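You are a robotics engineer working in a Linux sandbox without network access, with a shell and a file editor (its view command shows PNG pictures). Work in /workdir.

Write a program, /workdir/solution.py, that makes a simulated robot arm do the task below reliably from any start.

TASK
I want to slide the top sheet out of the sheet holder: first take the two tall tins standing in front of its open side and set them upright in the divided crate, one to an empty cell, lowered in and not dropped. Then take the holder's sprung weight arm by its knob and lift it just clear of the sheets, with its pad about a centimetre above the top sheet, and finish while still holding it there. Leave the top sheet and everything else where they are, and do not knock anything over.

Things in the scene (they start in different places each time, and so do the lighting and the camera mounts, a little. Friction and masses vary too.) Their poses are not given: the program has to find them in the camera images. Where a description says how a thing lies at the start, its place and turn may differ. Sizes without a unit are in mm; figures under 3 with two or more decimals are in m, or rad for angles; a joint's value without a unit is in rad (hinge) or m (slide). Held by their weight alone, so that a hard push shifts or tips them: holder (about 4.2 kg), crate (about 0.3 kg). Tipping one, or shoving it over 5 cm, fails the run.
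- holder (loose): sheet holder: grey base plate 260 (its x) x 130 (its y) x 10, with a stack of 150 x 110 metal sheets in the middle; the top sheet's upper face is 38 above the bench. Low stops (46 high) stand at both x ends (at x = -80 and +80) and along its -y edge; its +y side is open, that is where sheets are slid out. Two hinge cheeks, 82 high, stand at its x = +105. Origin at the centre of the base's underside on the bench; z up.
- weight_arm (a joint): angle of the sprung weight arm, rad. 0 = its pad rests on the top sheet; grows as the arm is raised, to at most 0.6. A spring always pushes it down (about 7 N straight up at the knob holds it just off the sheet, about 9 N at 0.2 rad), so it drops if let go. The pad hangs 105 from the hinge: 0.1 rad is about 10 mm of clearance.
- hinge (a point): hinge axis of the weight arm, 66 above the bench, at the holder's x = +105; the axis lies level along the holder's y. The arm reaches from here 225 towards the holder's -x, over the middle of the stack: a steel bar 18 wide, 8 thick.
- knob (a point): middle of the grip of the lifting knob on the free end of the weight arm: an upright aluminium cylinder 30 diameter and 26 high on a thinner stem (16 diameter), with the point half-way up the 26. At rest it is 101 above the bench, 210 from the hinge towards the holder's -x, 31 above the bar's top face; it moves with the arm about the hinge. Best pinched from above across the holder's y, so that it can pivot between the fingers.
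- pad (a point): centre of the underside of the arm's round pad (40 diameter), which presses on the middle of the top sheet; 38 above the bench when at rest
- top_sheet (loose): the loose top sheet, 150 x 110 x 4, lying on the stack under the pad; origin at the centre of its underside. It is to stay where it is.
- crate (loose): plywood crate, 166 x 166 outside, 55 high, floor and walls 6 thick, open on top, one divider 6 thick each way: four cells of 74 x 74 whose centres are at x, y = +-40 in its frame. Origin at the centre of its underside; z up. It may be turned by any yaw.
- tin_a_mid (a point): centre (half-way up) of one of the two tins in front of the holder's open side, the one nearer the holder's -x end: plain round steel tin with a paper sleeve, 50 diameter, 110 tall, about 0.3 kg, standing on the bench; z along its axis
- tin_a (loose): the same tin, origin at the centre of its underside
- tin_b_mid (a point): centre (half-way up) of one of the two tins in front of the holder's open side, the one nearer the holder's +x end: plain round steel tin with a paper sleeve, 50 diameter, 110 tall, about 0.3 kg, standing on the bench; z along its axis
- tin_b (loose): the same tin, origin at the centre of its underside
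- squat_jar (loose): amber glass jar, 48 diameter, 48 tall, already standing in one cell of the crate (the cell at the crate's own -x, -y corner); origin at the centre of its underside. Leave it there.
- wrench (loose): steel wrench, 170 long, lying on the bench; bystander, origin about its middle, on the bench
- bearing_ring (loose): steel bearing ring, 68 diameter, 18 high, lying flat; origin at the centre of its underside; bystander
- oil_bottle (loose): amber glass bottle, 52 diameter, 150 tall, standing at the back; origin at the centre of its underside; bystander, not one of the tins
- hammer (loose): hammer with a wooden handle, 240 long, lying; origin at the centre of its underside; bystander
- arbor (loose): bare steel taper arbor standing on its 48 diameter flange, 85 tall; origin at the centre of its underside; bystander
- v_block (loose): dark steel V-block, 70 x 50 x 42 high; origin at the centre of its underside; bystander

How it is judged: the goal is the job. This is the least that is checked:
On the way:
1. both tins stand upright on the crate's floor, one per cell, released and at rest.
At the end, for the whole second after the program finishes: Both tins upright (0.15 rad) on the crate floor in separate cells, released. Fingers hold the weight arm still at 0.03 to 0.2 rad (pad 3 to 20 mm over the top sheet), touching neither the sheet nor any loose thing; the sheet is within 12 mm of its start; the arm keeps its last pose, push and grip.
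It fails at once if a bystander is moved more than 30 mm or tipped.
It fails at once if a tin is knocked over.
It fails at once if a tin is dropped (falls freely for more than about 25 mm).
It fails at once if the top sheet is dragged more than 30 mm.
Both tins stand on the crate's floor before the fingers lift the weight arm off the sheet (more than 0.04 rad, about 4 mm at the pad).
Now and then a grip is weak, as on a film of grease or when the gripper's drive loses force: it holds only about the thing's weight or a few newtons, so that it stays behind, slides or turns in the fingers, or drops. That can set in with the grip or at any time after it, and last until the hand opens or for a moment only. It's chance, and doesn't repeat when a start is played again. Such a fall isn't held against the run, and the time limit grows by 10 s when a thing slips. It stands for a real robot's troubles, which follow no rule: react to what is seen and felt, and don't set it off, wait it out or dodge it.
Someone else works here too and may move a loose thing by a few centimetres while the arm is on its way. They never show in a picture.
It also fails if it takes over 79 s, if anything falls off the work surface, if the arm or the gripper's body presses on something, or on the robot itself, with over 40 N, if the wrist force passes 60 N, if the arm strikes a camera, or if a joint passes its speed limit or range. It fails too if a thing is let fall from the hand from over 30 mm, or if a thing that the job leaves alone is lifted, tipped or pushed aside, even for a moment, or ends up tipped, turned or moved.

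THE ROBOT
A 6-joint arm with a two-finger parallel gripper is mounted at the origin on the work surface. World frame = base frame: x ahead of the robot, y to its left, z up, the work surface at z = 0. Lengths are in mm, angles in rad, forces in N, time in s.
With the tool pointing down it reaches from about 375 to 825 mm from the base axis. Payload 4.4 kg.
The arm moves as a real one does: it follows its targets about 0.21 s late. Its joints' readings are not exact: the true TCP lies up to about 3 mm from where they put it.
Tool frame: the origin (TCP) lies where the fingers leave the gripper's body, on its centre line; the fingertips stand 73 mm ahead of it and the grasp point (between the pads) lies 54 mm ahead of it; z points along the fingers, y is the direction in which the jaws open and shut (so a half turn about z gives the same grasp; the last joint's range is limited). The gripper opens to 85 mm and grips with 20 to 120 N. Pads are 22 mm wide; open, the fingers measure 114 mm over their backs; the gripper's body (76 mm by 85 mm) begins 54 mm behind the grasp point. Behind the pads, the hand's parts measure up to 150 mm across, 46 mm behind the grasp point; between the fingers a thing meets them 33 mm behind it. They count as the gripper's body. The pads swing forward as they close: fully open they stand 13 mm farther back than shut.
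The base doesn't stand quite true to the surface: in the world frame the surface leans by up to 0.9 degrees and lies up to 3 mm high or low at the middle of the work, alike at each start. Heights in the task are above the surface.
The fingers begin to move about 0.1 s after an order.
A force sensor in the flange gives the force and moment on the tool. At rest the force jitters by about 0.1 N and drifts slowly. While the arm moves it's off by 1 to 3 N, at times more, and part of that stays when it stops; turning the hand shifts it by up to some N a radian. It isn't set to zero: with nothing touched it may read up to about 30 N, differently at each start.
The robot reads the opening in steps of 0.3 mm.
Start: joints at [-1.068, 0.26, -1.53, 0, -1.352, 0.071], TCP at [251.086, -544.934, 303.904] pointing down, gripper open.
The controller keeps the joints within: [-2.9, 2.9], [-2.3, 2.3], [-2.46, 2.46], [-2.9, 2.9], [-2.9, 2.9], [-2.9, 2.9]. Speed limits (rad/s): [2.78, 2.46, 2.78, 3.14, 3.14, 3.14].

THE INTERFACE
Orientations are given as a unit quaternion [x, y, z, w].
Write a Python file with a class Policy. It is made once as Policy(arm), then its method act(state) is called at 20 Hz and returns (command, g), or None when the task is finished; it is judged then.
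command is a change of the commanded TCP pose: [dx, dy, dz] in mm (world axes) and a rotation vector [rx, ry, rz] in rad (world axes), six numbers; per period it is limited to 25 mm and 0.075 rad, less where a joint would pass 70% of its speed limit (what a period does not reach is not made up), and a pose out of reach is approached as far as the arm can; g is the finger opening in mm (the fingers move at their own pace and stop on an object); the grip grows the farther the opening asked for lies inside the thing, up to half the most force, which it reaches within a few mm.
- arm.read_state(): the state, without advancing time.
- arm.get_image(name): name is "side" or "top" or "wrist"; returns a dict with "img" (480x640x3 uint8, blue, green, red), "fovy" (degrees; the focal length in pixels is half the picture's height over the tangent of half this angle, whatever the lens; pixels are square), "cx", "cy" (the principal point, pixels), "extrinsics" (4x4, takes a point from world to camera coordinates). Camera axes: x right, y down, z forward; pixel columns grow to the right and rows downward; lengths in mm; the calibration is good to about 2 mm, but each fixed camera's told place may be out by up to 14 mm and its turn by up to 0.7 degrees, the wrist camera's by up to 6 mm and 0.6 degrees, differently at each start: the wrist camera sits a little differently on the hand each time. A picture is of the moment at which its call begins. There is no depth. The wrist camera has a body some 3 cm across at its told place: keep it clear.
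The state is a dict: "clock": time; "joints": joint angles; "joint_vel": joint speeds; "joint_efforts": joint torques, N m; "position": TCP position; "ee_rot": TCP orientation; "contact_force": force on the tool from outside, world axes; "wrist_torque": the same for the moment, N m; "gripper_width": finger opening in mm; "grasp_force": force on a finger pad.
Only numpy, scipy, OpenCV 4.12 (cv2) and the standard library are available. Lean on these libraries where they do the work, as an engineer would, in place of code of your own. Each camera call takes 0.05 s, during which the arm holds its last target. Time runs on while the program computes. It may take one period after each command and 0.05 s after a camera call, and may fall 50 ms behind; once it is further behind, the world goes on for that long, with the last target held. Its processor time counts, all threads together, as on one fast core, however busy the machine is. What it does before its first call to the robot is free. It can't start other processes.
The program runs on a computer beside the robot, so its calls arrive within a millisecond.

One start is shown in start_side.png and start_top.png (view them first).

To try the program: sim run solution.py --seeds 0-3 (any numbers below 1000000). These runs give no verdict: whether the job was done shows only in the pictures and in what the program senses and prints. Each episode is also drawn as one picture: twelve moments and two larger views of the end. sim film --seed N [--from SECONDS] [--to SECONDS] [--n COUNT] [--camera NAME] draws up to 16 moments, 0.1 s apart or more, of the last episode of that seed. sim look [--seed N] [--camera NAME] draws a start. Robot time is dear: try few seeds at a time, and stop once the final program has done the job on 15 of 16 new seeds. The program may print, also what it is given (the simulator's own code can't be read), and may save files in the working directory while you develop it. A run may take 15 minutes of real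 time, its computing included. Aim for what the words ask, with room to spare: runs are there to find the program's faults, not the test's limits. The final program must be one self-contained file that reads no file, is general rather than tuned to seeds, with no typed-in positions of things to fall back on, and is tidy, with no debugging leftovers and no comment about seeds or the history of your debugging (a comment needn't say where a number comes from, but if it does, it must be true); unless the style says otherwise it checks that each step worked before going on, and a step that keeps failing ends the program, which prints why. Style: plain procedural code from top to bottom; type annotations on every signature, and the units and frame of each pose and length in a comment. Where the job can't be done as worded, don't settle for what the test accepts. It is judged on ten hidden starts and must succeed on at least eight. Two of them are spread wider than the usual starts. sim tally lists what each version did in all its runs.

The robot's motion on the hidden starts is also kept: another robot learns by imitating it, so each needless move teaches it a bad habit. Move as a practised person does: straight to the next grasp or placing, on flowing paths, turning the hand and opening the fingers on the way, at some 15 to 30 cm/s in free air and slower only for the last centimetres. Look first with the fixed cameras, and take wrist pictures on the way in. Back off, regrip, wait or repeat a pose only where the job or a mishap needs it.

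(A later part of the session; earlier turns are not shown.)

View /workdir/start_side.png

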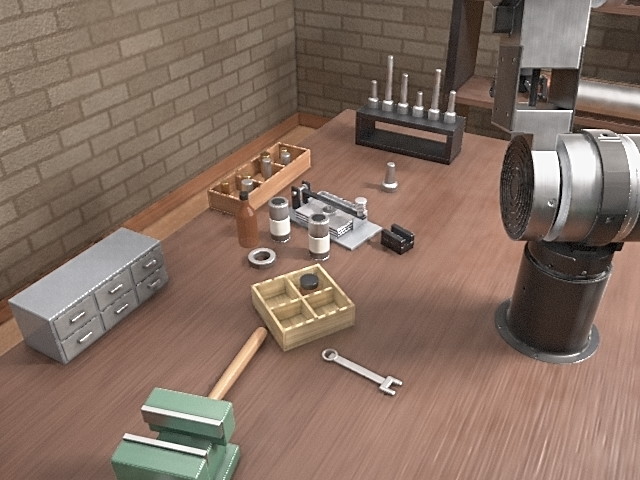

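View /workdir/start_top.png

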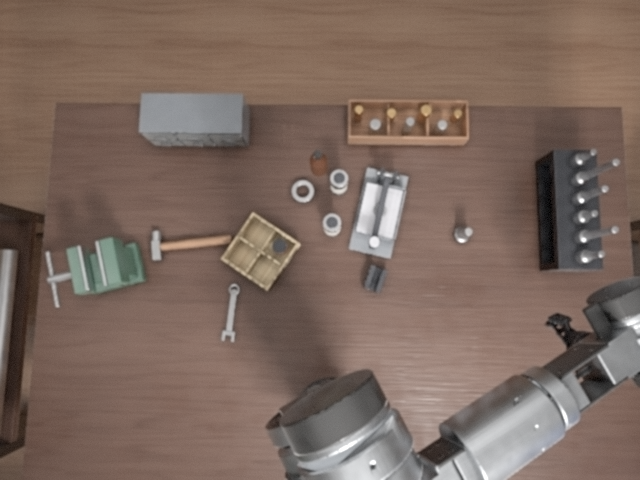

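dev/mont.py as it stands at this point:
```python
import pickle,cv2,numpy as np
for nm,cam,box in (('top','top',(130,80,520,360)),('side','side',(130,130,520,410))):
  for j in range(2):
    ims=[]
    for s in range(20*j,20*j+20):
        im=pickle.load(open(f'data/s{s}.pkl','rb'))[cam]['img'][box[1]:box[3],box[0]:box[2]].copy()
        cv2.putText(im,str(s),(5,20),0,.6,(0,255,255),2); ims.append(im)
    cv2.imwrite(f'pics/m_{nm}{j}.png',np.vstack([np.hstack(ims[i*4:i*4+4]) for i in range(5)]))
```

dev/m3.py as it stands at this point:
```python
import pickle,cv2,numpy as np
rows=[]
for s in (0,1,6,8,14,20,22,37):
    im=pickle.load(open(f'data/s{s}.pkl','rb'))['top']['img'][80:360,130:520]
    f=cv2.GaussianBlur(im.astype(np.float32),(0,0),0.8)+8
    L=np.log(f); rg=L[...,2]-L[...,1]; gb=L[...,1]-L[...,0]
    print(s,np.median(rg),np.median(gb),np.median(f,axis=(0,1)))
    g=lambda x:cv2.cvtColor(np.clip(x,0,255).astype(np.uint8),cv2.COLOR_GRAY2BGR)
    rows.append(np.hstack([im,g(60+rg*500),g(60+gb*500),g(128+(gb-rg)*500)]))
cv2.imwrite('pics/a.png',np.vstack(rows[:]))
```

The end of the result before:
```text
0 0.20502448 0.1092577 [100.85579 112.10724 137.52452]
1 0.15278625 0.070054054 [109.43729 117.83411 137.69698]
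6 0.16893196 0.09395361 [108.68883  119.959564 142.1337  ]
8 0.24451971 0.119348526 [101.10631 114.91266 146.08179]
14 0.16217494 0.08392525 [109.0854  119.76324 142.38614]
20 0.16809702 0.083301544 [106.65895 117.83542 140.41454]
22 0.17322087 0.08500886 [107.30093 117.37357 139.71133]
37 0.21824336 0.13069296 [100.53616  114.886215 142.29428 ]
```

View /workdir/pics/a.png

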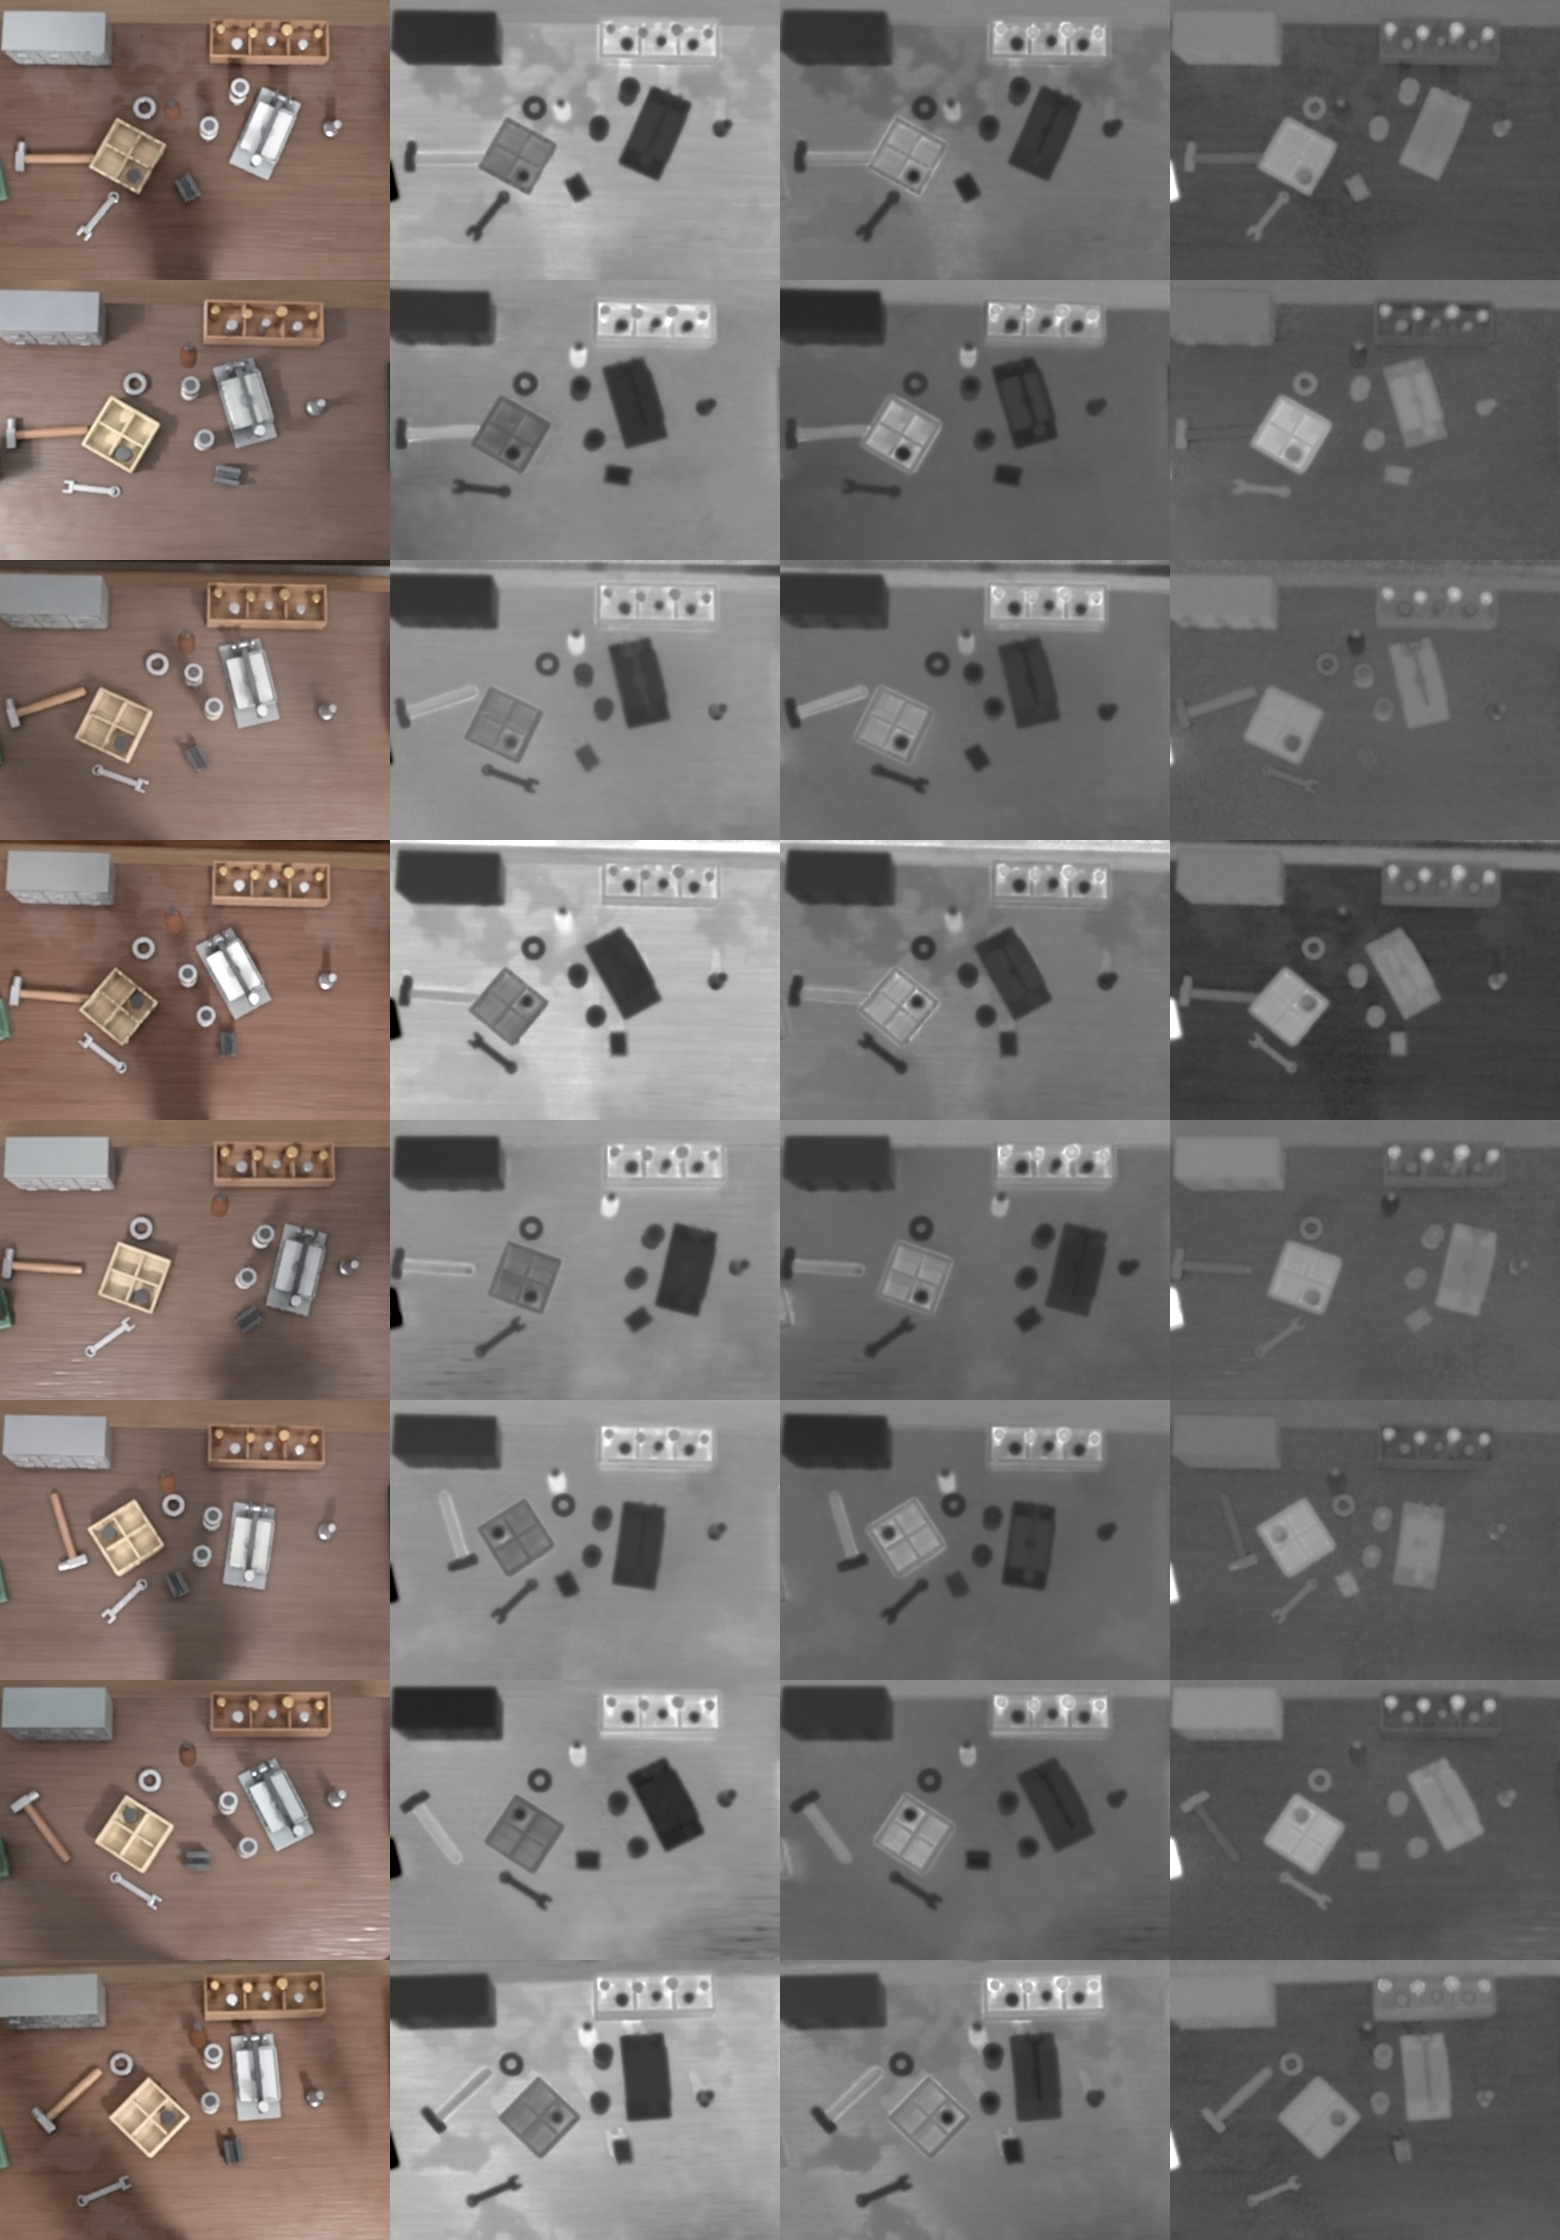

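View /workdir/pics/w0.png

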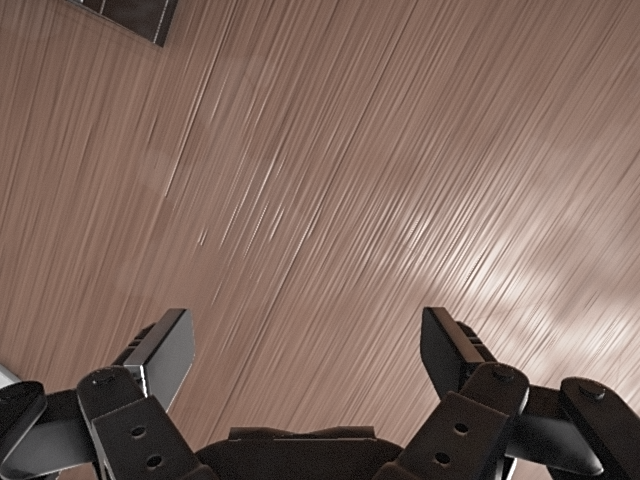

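```bash
cd /workdir; cat > dev/rough.py <<'E'
import numpy as np, cv2, pickle
from scipy.spatial.transform import Rotation as R
def Pm(v):
    f=240/np.tan(np.radians(v['fovy'])/2)
    return np.array([[f,0,v['cx']],[0,f,v['cy']],[0,0,1]])@np.asarray(v['extrinsics'])[:3]
def back(v,uv,z):
    P=Pm(v);H=np.c_[P[:,0],P[:,1],P[:,2]*z+P[:,3]]
    q=np.c_[np.atleast_2d(uv),np.ones(len(np.atleast_2d(uv)))]@np.linalg.inv(H).T
    return q[:,:2]/q[:,2:]
def rough(v):
    L=np.log(cv2.GaussianBlur(v['img'].astype(np.float32),(0,0),.8)+8);rg=L[...,2]-L[...,1];gb=L[...,1]-L[...,0]
    roi=np.zeros((480,640),bool);roi[150:330,190:480]=1
    y=(gb-rg)*roi-(~roi)
    b=cv2.blur(y.astype(np.float32),(45,45));c=back(v,cv2.minMaxLoc(b)[3],40)[0]
    g=((rg<0.07)&(gb<0.1)&roi).astype(np.uint8)
    n,l,st,ce=cv2.connectedComponentsWithStats(g)
    i=1+np.argmax(st[1:,4]);pts=back(v,np.argwhere(l==i)[:,::-1],15)
    h=pts.mean(0);e=np.linalg.eigh(np.cov(pts.T))[1][:,1];e*=np.sign(e[0])
    t=[]
    for j in range(1,n):
        p=back(v,ce[j],70)[0];d=p-h;lx,ly=d@e,d@[-e[1],e[0]]
        if 200<st[j,4]<600 and abs(lx)<110 and 90<ly<180:t.append((lx,p))
    t.sort(key=lambda a:a[0])
    return c,h,np.arctan2(e[1],e[0]),[p for _,p in t],[(round((p-h)@e),round((p-h)@[-e[1],e[0]])) for _,p in t]
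if __name__=='__main__':
    np.set_printoptions(precision=0,suppress=True)
    for s in range(40):print(s,*rough(pickle.load(open(f'data/s{s}.pkl','rb'))['top']))
E
python3 dev/rough.py
(sed '/^if __name__/,$d' dev/rough.py; cat <<'E'
class Policy:
    def __init__(s,arm): s.arm=arm; s.g=s.run(); s.log=[]; s.pics=[]
    def act(s,st):
        s.st=st
        r=next(s.g,None)
        s.log.append((st,s.c.copy(),r))
        if r is None: pickle.dump((s.log,s.pics),open('/workdir/data/fly_%s.pkl'%s.tag,'wb'))
        return r
    def pic(s,n='wrist'):
        st=s.arm.read_state();v=s.arm.get_image(n);v['state']=st;v['name']=n;s.pics.append(v);return v
    def go(s,p,T,g=85,every=8):
        p=np.array(p,float);a=s.c.copy();n=int(T/.05)
        for i in range(1,n+1):
            if i%every==0:s.pic()
            q=a+(p-a)*(.5-.5*np.cos(np.pi*i/n));d=q-s.c;s.c=q
            yield [d[0],d[1],d[2],0,0,d[3]],g
    def run(s):
        Rm=R.from_quat(s.st['ee_rot']).as_matrix()
        s.c=np.r_[s.st['position'],np.arctan2(Rm[1,0],Rm[0,0])]
        v=s.pic('top');s.pic('side');s.pic();s.tag="%d"%int(abs(v['extrinsics'][0][3])*1e4);print('TAG',s.tag)
        c,h,yaw,t,_=rough(v)
        yield from s.go([*t[0],290,yaw],3)
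        yield from s.go([*t[0],200,yaw],1,every=5)
        yield from s.go([*t[0],200,yaw],.6,every=11)
        yield from s.go([*c,260,.4],2)
        s.pic('side');s.pic('top')
        yield from s.go([*c,190,.4],1,50,every=9)
        k=h-105*np.array([np.cos(yaw),np.sin(yaw)])
        yield from s.go([*c,270,.4],.6,50,every=99)
        yield from s.go([*k,270,yaw],2)
        yield from s.go([*k,195,yaw],1,every=5)
        yield from s.go([*k,195,yaw],.6,every=11)
E
) > dev/fly.py
sim run dev/fly.py --seeds 0-2 | tee /tmp/o; grep -E "^seed|TAG" /tmp/o| paste - - | awk '{print $2,$NF}' | tr -d : | while read s t; do mv data/fly_$t.pkl data/f$s.pkl; done
```

```text
0 [529. 206.] [ 596. -216.] -0.41367043823697697 [array([603., -39.]), array([ 715., -129.])] [(-65, 165), (74, 128)]
1 [527. 224.] [ 623. -150.] 0.29207967809940083 [array([501., -23.]), array([652.,  20.])] [(-80, 157), (77, 155)]
2 [522. 230.] [ 595. -126.] 0.08788298707568085 [array([509.,  -0.]), array([637.,   5.])] [(-74, 133), (53, 126)]
3 [519. 302.] [ 587. -145.] 0.4524679502053248 [array([472., -53.]), array([593.,  -1.])] [(-64, 133), (67, 127)]
4 [509. 174.] [ 518. -309.] 0.1319114491689822 [array([ 435., -160.]), array([ 559., -168.])] [(-63, 159), (59, 134)]
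5 [524. 156.] [ 571. -254.] -0.3926018089384622 [array([566., -95.]), array([ 684., -142.])] [(-65, 145), (62, 147)]
6 [519. 230.] [ 641. -177.] 0.2479460776184703 [array([552., -65.]), array([651.,  -5.])] [(-59, 131), (53, 165)]
7 [482. 163.] [ 558. -295.] 0.2605287598375304 [array([ 443., -170.]), array([ 589., -124.])] [(-79, 150), (74, 157)]
8 [482. 237.] [ 596. -121.] 0.5200906285397464 [array([456., -35.]), array([578.,  21.])] [(-79, 145), (55, 132)]
9 [496. 221.] [ 569. -193.] 0.2213366298567431 [array([460., -56.]), array([601., -30.])] [(-76, 157), (66, 152)]
10 [522. 189.] [ 600. -163.] 0.033428721760046486 [array([530., -30.]), array([669.,  -2.])] [(-65, 135), (75, 159)]
11 [434. 140.] [ 571. -161.] -0.3441125364818452 [array([549.,  -4.]), array([679., -59.])] [(-73, 140), (68, 132)]
12 [515. 179.] [ 556. -194.] -0.4375220441315311 [array([548., -20.]), array([673., -89.])] [(-81, 154), (62, 145)]
13 [ 593. -178.] [ 630. -189.] -0.25864933554634134 [array([622., -15.]), array([719., -64.])] [(-53, 166), (54, 144)]
14 [535. 212.] [ 557. -280.] -0.24096987938128286 [array([ 525., -119.]), array([ 648., -169.])] [(-69, 149), (62, 129)]
15 [475. 223.] [627. -94.] 0.19892329963174293 [array([530.,  55.]), array([660.,  80.])] [(-66, 165), (67, 164)]
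16 [552. 256.] [ 591. -161.] -0.3009682608966719 [array([561.,  16.]), array([686., -28.])] [(-81, 160), (52, 155)]
17 [502. 197.] [ 612. -181.] -0.0037798256404261844 [array([555., -54.]), array([665., -17.])] [(-58, 126), (52, 164)]
18 [556. 228.] [ 604. -156.] -0.15318888223933957 [array([577.,  15.]), array([685., -21.])] [(-53, 165), (59, 146)]
19 [520. 284.] [ 592. -125.] -0.35586670710008 [array([582.,  51.]), array([701.,  -6.])] [(-71, 162), (60, 150)]
20 [578. 195.] [ 565. -186.] -0.12454202800768906 [array([523., -34.]), array([638., -63.])] [(-60, 146), (58, 131)]
21 [492. 177.] [ 590. -103.] -0.49458968930579417 [array([618.,  59.]), array([730., -22.])] [(-52, 156), (85, 138)]
22 [496. 184.] [ 597. -246.] 0.46338444521995265 [array([ 460., -150.]), array([592., -93.])] [(-80, 147), (64, 138)]
23 [523. 213.] [ 589. -130.] 0.04341213353387638 [array([514.,  31.]), array([656.,  18.])] [(-69, 164), (73, 145)]
24 [463. 144.] [ 583. -151.] -0.159785809722701 [array([553.,  15.]), array([679., -39.])] [(-57, 159), (77, 127)]
25 [499. 254.] [ 584. -151.] 0.31985300702654307 [array([486., -44.]), array([591., -10.])] [(-60, 132), (51, 131)]
26 [ 494. -232.] [ 552. -233.] 0.04949613811027404 [array([ 494., -104.]), array([620., -67.])] [(-52, 131), (76, 162)]
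27 [513. 188.] [619. -95.] 0.19446846667904386 [array([544.,  31.]), array([655.,  46.])] [(-50, 138), (62, 131)]
28 [446. 216.] [ 553. -266.] -0.8521662781491566 [array([ 628., -114.]), array([ 696., -237.])] [(-66, 157), (72, 127)]
29 [544. 252.] [ 586. -173.] -0.19183665579865616 [array([534., -26.]), array([692., -31.])] [(-80, 134), (77, 159)]
30 [508. 266.] [ 567. -204.] 0.23096844543119743 [array([468., -76.]), array([606., -28.])] [(-67, 147), (78, 163)]
31 [526. 206.] [ 658. -161.] 0.24333160936367482 [array([575., -40.]), array([693., -14.])] [(-52, 137), (69, 134)]
32 [534. 152.] [ 568. -159.] 0.12750553789725547 [array([495., -24.]), array([618.,  10.])] [(-55, 144), (71, 162)]
33 [584. 223.] [ 597. -141.] -0.269257053452966 [array([563.,  22.]), array([683., -19.])] [(-77, 148), (50, 141)]
34 [504. 232.] [ 483. -237.] -0.11981774887364191 [array([438., -65.]), array([ 570., -114.])] [(-66, 165), (71, 133)]
35 [509. 221.] [ 624. -211.] 0.5749708368954065 [array([ 490., -108.]), array([616., -51.])] [(-57, 159), (80, 139)]
36 [443. 189.] [ 570. -158.] -0.25931158542062244 [array([535., -12.]), array([680., -19.])] [(-71, 133), (71, 163)]
37 [527. 148.] [ 642. -187.] 0.06018042664961574 [array([561., -43.]), array([699., -56.])] [(-72, 149), (65, 127)]
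38 [502. 177.] [ 550. -185.] -0.2353386331233946 [array([518., -28.]), array([654., -53.])] [(-68, 145), (70, 152)]
39 [450. 327.] [ 638. -147.] 0.39810714817509524 [array([516., -61.]), array([631.,  10.])] [(-79, 126), (54, 148)]
seed 0: ran (14.65 s)
  peaks (forces smoothed over 0.04 s; joint_speed as a share of its limit): {'wrist_N': 1.57, 'joint_speed': 0.22}
  printed:
    TAG 4956
seed 1: ran (14.65 s)
  peaks (forces smoothed over 0.04 s; joint_speed as a share of its limit): {'wrist_N': 1.57, 'joint_speed': 0.22}
  printed:
    TAG 42967
seed 2: ran (14.65 s)
  peaks (forces smoothed over 0.04 s; joint_speed as a share of its limit): {'wrist_N': 1.56, 'joint_speed': 0.23}
  printed:
    TAG 317553
seed 0 drawn, picture: /workdir/pics/film_43_0.png
seed 1 drawn, picture: /workdir/pics/film_43_1.png
seed 2 drawn, picture: /workdir/pics/film_43_2.png
3 run
mv: cannot stat 'data/fly_/workdir/pics/film_43_1.png.pkl': No such file or directory
mv: cannot stat 'data/fly_/workdir/pics/film_43_2.png.pkl': No such file or directory
```

```bash
cd /workdir; ls data/f*; cat > dev/m4.py <<'E'
import pickle,cv2,numpy as np,sys
log,pics=pickle.load(open(f'data/f{sys.argv[1]}.pkl','rb'))
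print(len(pics))
ims=[]
for i,v in enumerate(pics):
    im=cv2.resize(v['img'],(384,288),interpolation=cv2.INTER_AREA)
    cv2.putText(im,'%d z%d'%(i,v['state']['position'][2]),(5,20),0,.6,(0,255,255),2); ims.append(im)
ims=ims[5:]
while len(ims)%5:ims.append(ims[0]*0)
cv2.imwrite('pics/a.png',np.vstack([np.hstack(ims[i:i+5]) for i in range(0,len(ims),5)]))
np.set_printoptions(precision=1,suppress=True,linewidth=200)
for st,c,r in log[40:200:3]: print('%.2f'%st['clock'],c[:3],st['position'],st['contact_force'],st['gripper_width'])
E
python3 dev/m4.py 0
```

View /workdir/pics/a.png

```text
data/f0.pkl
data/f1.pkl
data/f2.pkl
34
2.40 [ 522.6 -154.1  293. ] [ 483.7 -202.1  295.3] [  1.7   7.8 -13.3] 84.903
2.55 [ 544.5 -122.7  292.2] [ 504.  -173.3  293.9] [  1.    6.6 -12.7] 84.903
2.70 [563.5 -95.3 291.5] [ 524.8 -143.7  293.4] [  0.8   7.8 -13.6] 84.903
2.90 [579.1 -72.9 290.9] [ 551.7 -106.7  292.3] [  1.5   6.6 -12.1] 84.903
3.05 [591.  -55.8 290.4] [568.  -87.5 292. ] [  1.1   5.7 -12.1] 84.903
3.20 [598.8 -44.5 290.1] [582.7 -68.8 291.9] [  0.    6.3 -12.5] 84.903
3.40 [602.4 -39.3 290. ] [594.9 -50.9 289.4] [ -0.3   6.6 -12.1] 84.903
3.55 [602.6 -39.  287.8] [599.5 -43.9 290. ] [  0.3   6.5 -13. ] 84.903
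3.70 [602.6 -39.  276.8] [602.  -40.5 290.9] [  0.3   6.8 -12.4] 84.903
3.90 [602.6 -39.  258.9] [604.2 -39.7 287.4] [  0.5   6.4 -12.4] 84.903
4.10 [602.6 -39.  238. ] [604.6 -39.4 268.4] [  0.8   6.1 -12.2] 84.903
4.25 [602.6 -39.  218.5] [602.3 -39.3 249.5] [  0.8   6.3 -11.5] 84.903
4.45 [602.6 -39.  204.9] [602.5 -39.2 226.7] [  0.8   7.1 -12.9] 84.903
4.60 [602.6 -39.  200. ] [602.5 -39.2 213.5] [  0.7   7.3 -12.2] 84.903
4.80 [602.6 -39.  200. ] [602.3 -39.2 202.6] [  0.1   6.9 -12.8] 84.903
4.95 [602.6 -39.  200. ] [602.7 -39.2 201.2] [  0.4   7.2 -12.5] 84.903
5.10 [602.6 -39.  200. ] [603.1 -39.2 201.2] [  0.1   6.8 -12.5] 84.903
5.30 [602.5 -38.6 200.1] [603.1 -39.2 201.2] [  0.2   6.9 -12.4] 84.903
5.45 [600.8 -33.  201.5] [603.  -39.1 200.9] [  0.1   6.3 -11.8] 84.903
5.60 [597.2 -21.  204.4] [601.5 -36.7 199.4] [  0.1   6.5 -11.9] 84.903
5.80 [591.8  -3.2 208.8] [598.3 -25.7 199.1] [  0.3   6.5 -12.8] 84.903
5.95 [585.   19.4 214.3] [596.5 -13.9 205. ] [  1.3   5.9 -12.2] 84.903
6.10 [577.1  45.5 220.7] [590.6   4.7 211.8] [  0.3   6.8 -11.8] 84.903
6.30 [568.5  73.7 227.6] [581.6  33.2 219.2] [ -1.5   4.9 -12.3] 84.903
6.45 [559.8 102.4 234.7] [574.6  55.4 223.8] [ -0.8   5.8 -12.7] 84.903
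6.65 [551.5 130.1 241.5] [563.4  91.9 232.2] [ -0.1   5.1 -12.8] 84.903
6.80 [543.9 155.2 247.6] [556.7 114.3 238.7] [ -1.7   4.4 -12.8] 84.903
6.95 [537.5 176.3 252.8] [549.1 137.6 243.4] [ -1.9   4.3 -11.7] 84.903
7.15 [532.6 192.3 256.7] [538.  166.2 248. ] [ -1.4   4.5 -11.2] 84.903
7.30 [529.6 202.2 259.2] [533.2 180.5 251.4] [ -1.8   3.1 -13. ] 84.903
7.45 [528.6 205.6 260. ] [531.5 194.1 256.9] [ -1.7   4.1 -12.6] 84.903
7.75 [528.6 205.6 256.2] [528.8 204.3 259.9] [ -1.7   3.8 -12.8] 84.903
7.90 [528.6 205.6 245.6] [528.7 204.7 259.9] [ -1.5   3.8 -12.6] 65.793
8.05 [528.6 205.6 230.5] [531.1 206.1 259.7] [ -1.5   4.3 -12.3] 49.959
8.25 [528.6 205.6 214.2] [530.6 206.2 243.6] [ -1.8   3.  -11.7] 49.959
8.40 [528.6 205.6 200.3] [528.8 205.4 225.4] [ -2.1   3.6 -11.5] 49.959
8.55 [528.6 205.6 191.7] [528.5 205.2 209.5] [ -2.    3.7 -12.4] 49.959
8.75 [528.6 205.6 191.6] [528.1 205.1 195.7] [ -1.3   4.1 -12.5] 49.959
8.90 [528.6 205.6 213.4] [528.3 205.2 192.5] [ -2.4   3.7 -12.6] 49.959
9.05 [528.6 205.6 246.6] [526.1 204.2 193.9] [ -2.5   3.1 -13.6] 49.959
9.20 [528.6 205.6 268.4] [524.1 203.2 215.8] [ -1.8   2.9 -13.8] 49.959
9.35 [528.4 203.3 270. ] [527.8 205.  249.4] [ -1.    3.6 -12.6] 49.959
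9.50 [527.5 191.2 270. ] [529.1 205.6 267.1] [ -1.8   4.  -12.3] 63.06300000000001
9.65 [525.9 169.4 270. ] [528.7 202.3 269.7] [ -1.8   3.5 -12.2] 83.265
9.85 [523.6 139.1 270. ] [528.3 181.6 270.6] [ -1.6   4.7 -11.7] 84.903
10.00 [520.7 102.1 270. ] [525.  158.1 270.5] [ -1.8   6.  -13.3] 84.903
10.20 [517.6  60.2 270. ] [521.  114.3 271.5] [ -2.2   5.2 -13.5] 84.903
10.35 [514.2  16.  270. ] [518.   83.1 272.2] [ -1.4   4.4 -13. ] 84.903
10.50 [510.9 -28.3 270. ] [514.9  45.  271.9] [ -0.9   5.3 -11. ] 84.903
10.70 [507.7 -70.1 270. ] [510.1  -9.9 272.1] [  0.3   4.9 -10.6] 84.903
10.85 [ 504.9 -107.2  270. ] [507.3 -44.1 272.2] [ -1.2   5.7 -13.4] 84.903
11.00 [ 502.6 -137.4  270. ] [502.7 -81.2 272.2] [  0.    6.3 -13. ] 84.903
11.20 [ 500.9 -159.2  270. ] [ 496.4 -121.5  270.7] [ -1.1   7.7 -13.2] 84.903
11.35 [ 500.  -171.3  270. ] [ 495.7 -143.7  270.8] [ -0.8   7.  -12.1] 84.903
```

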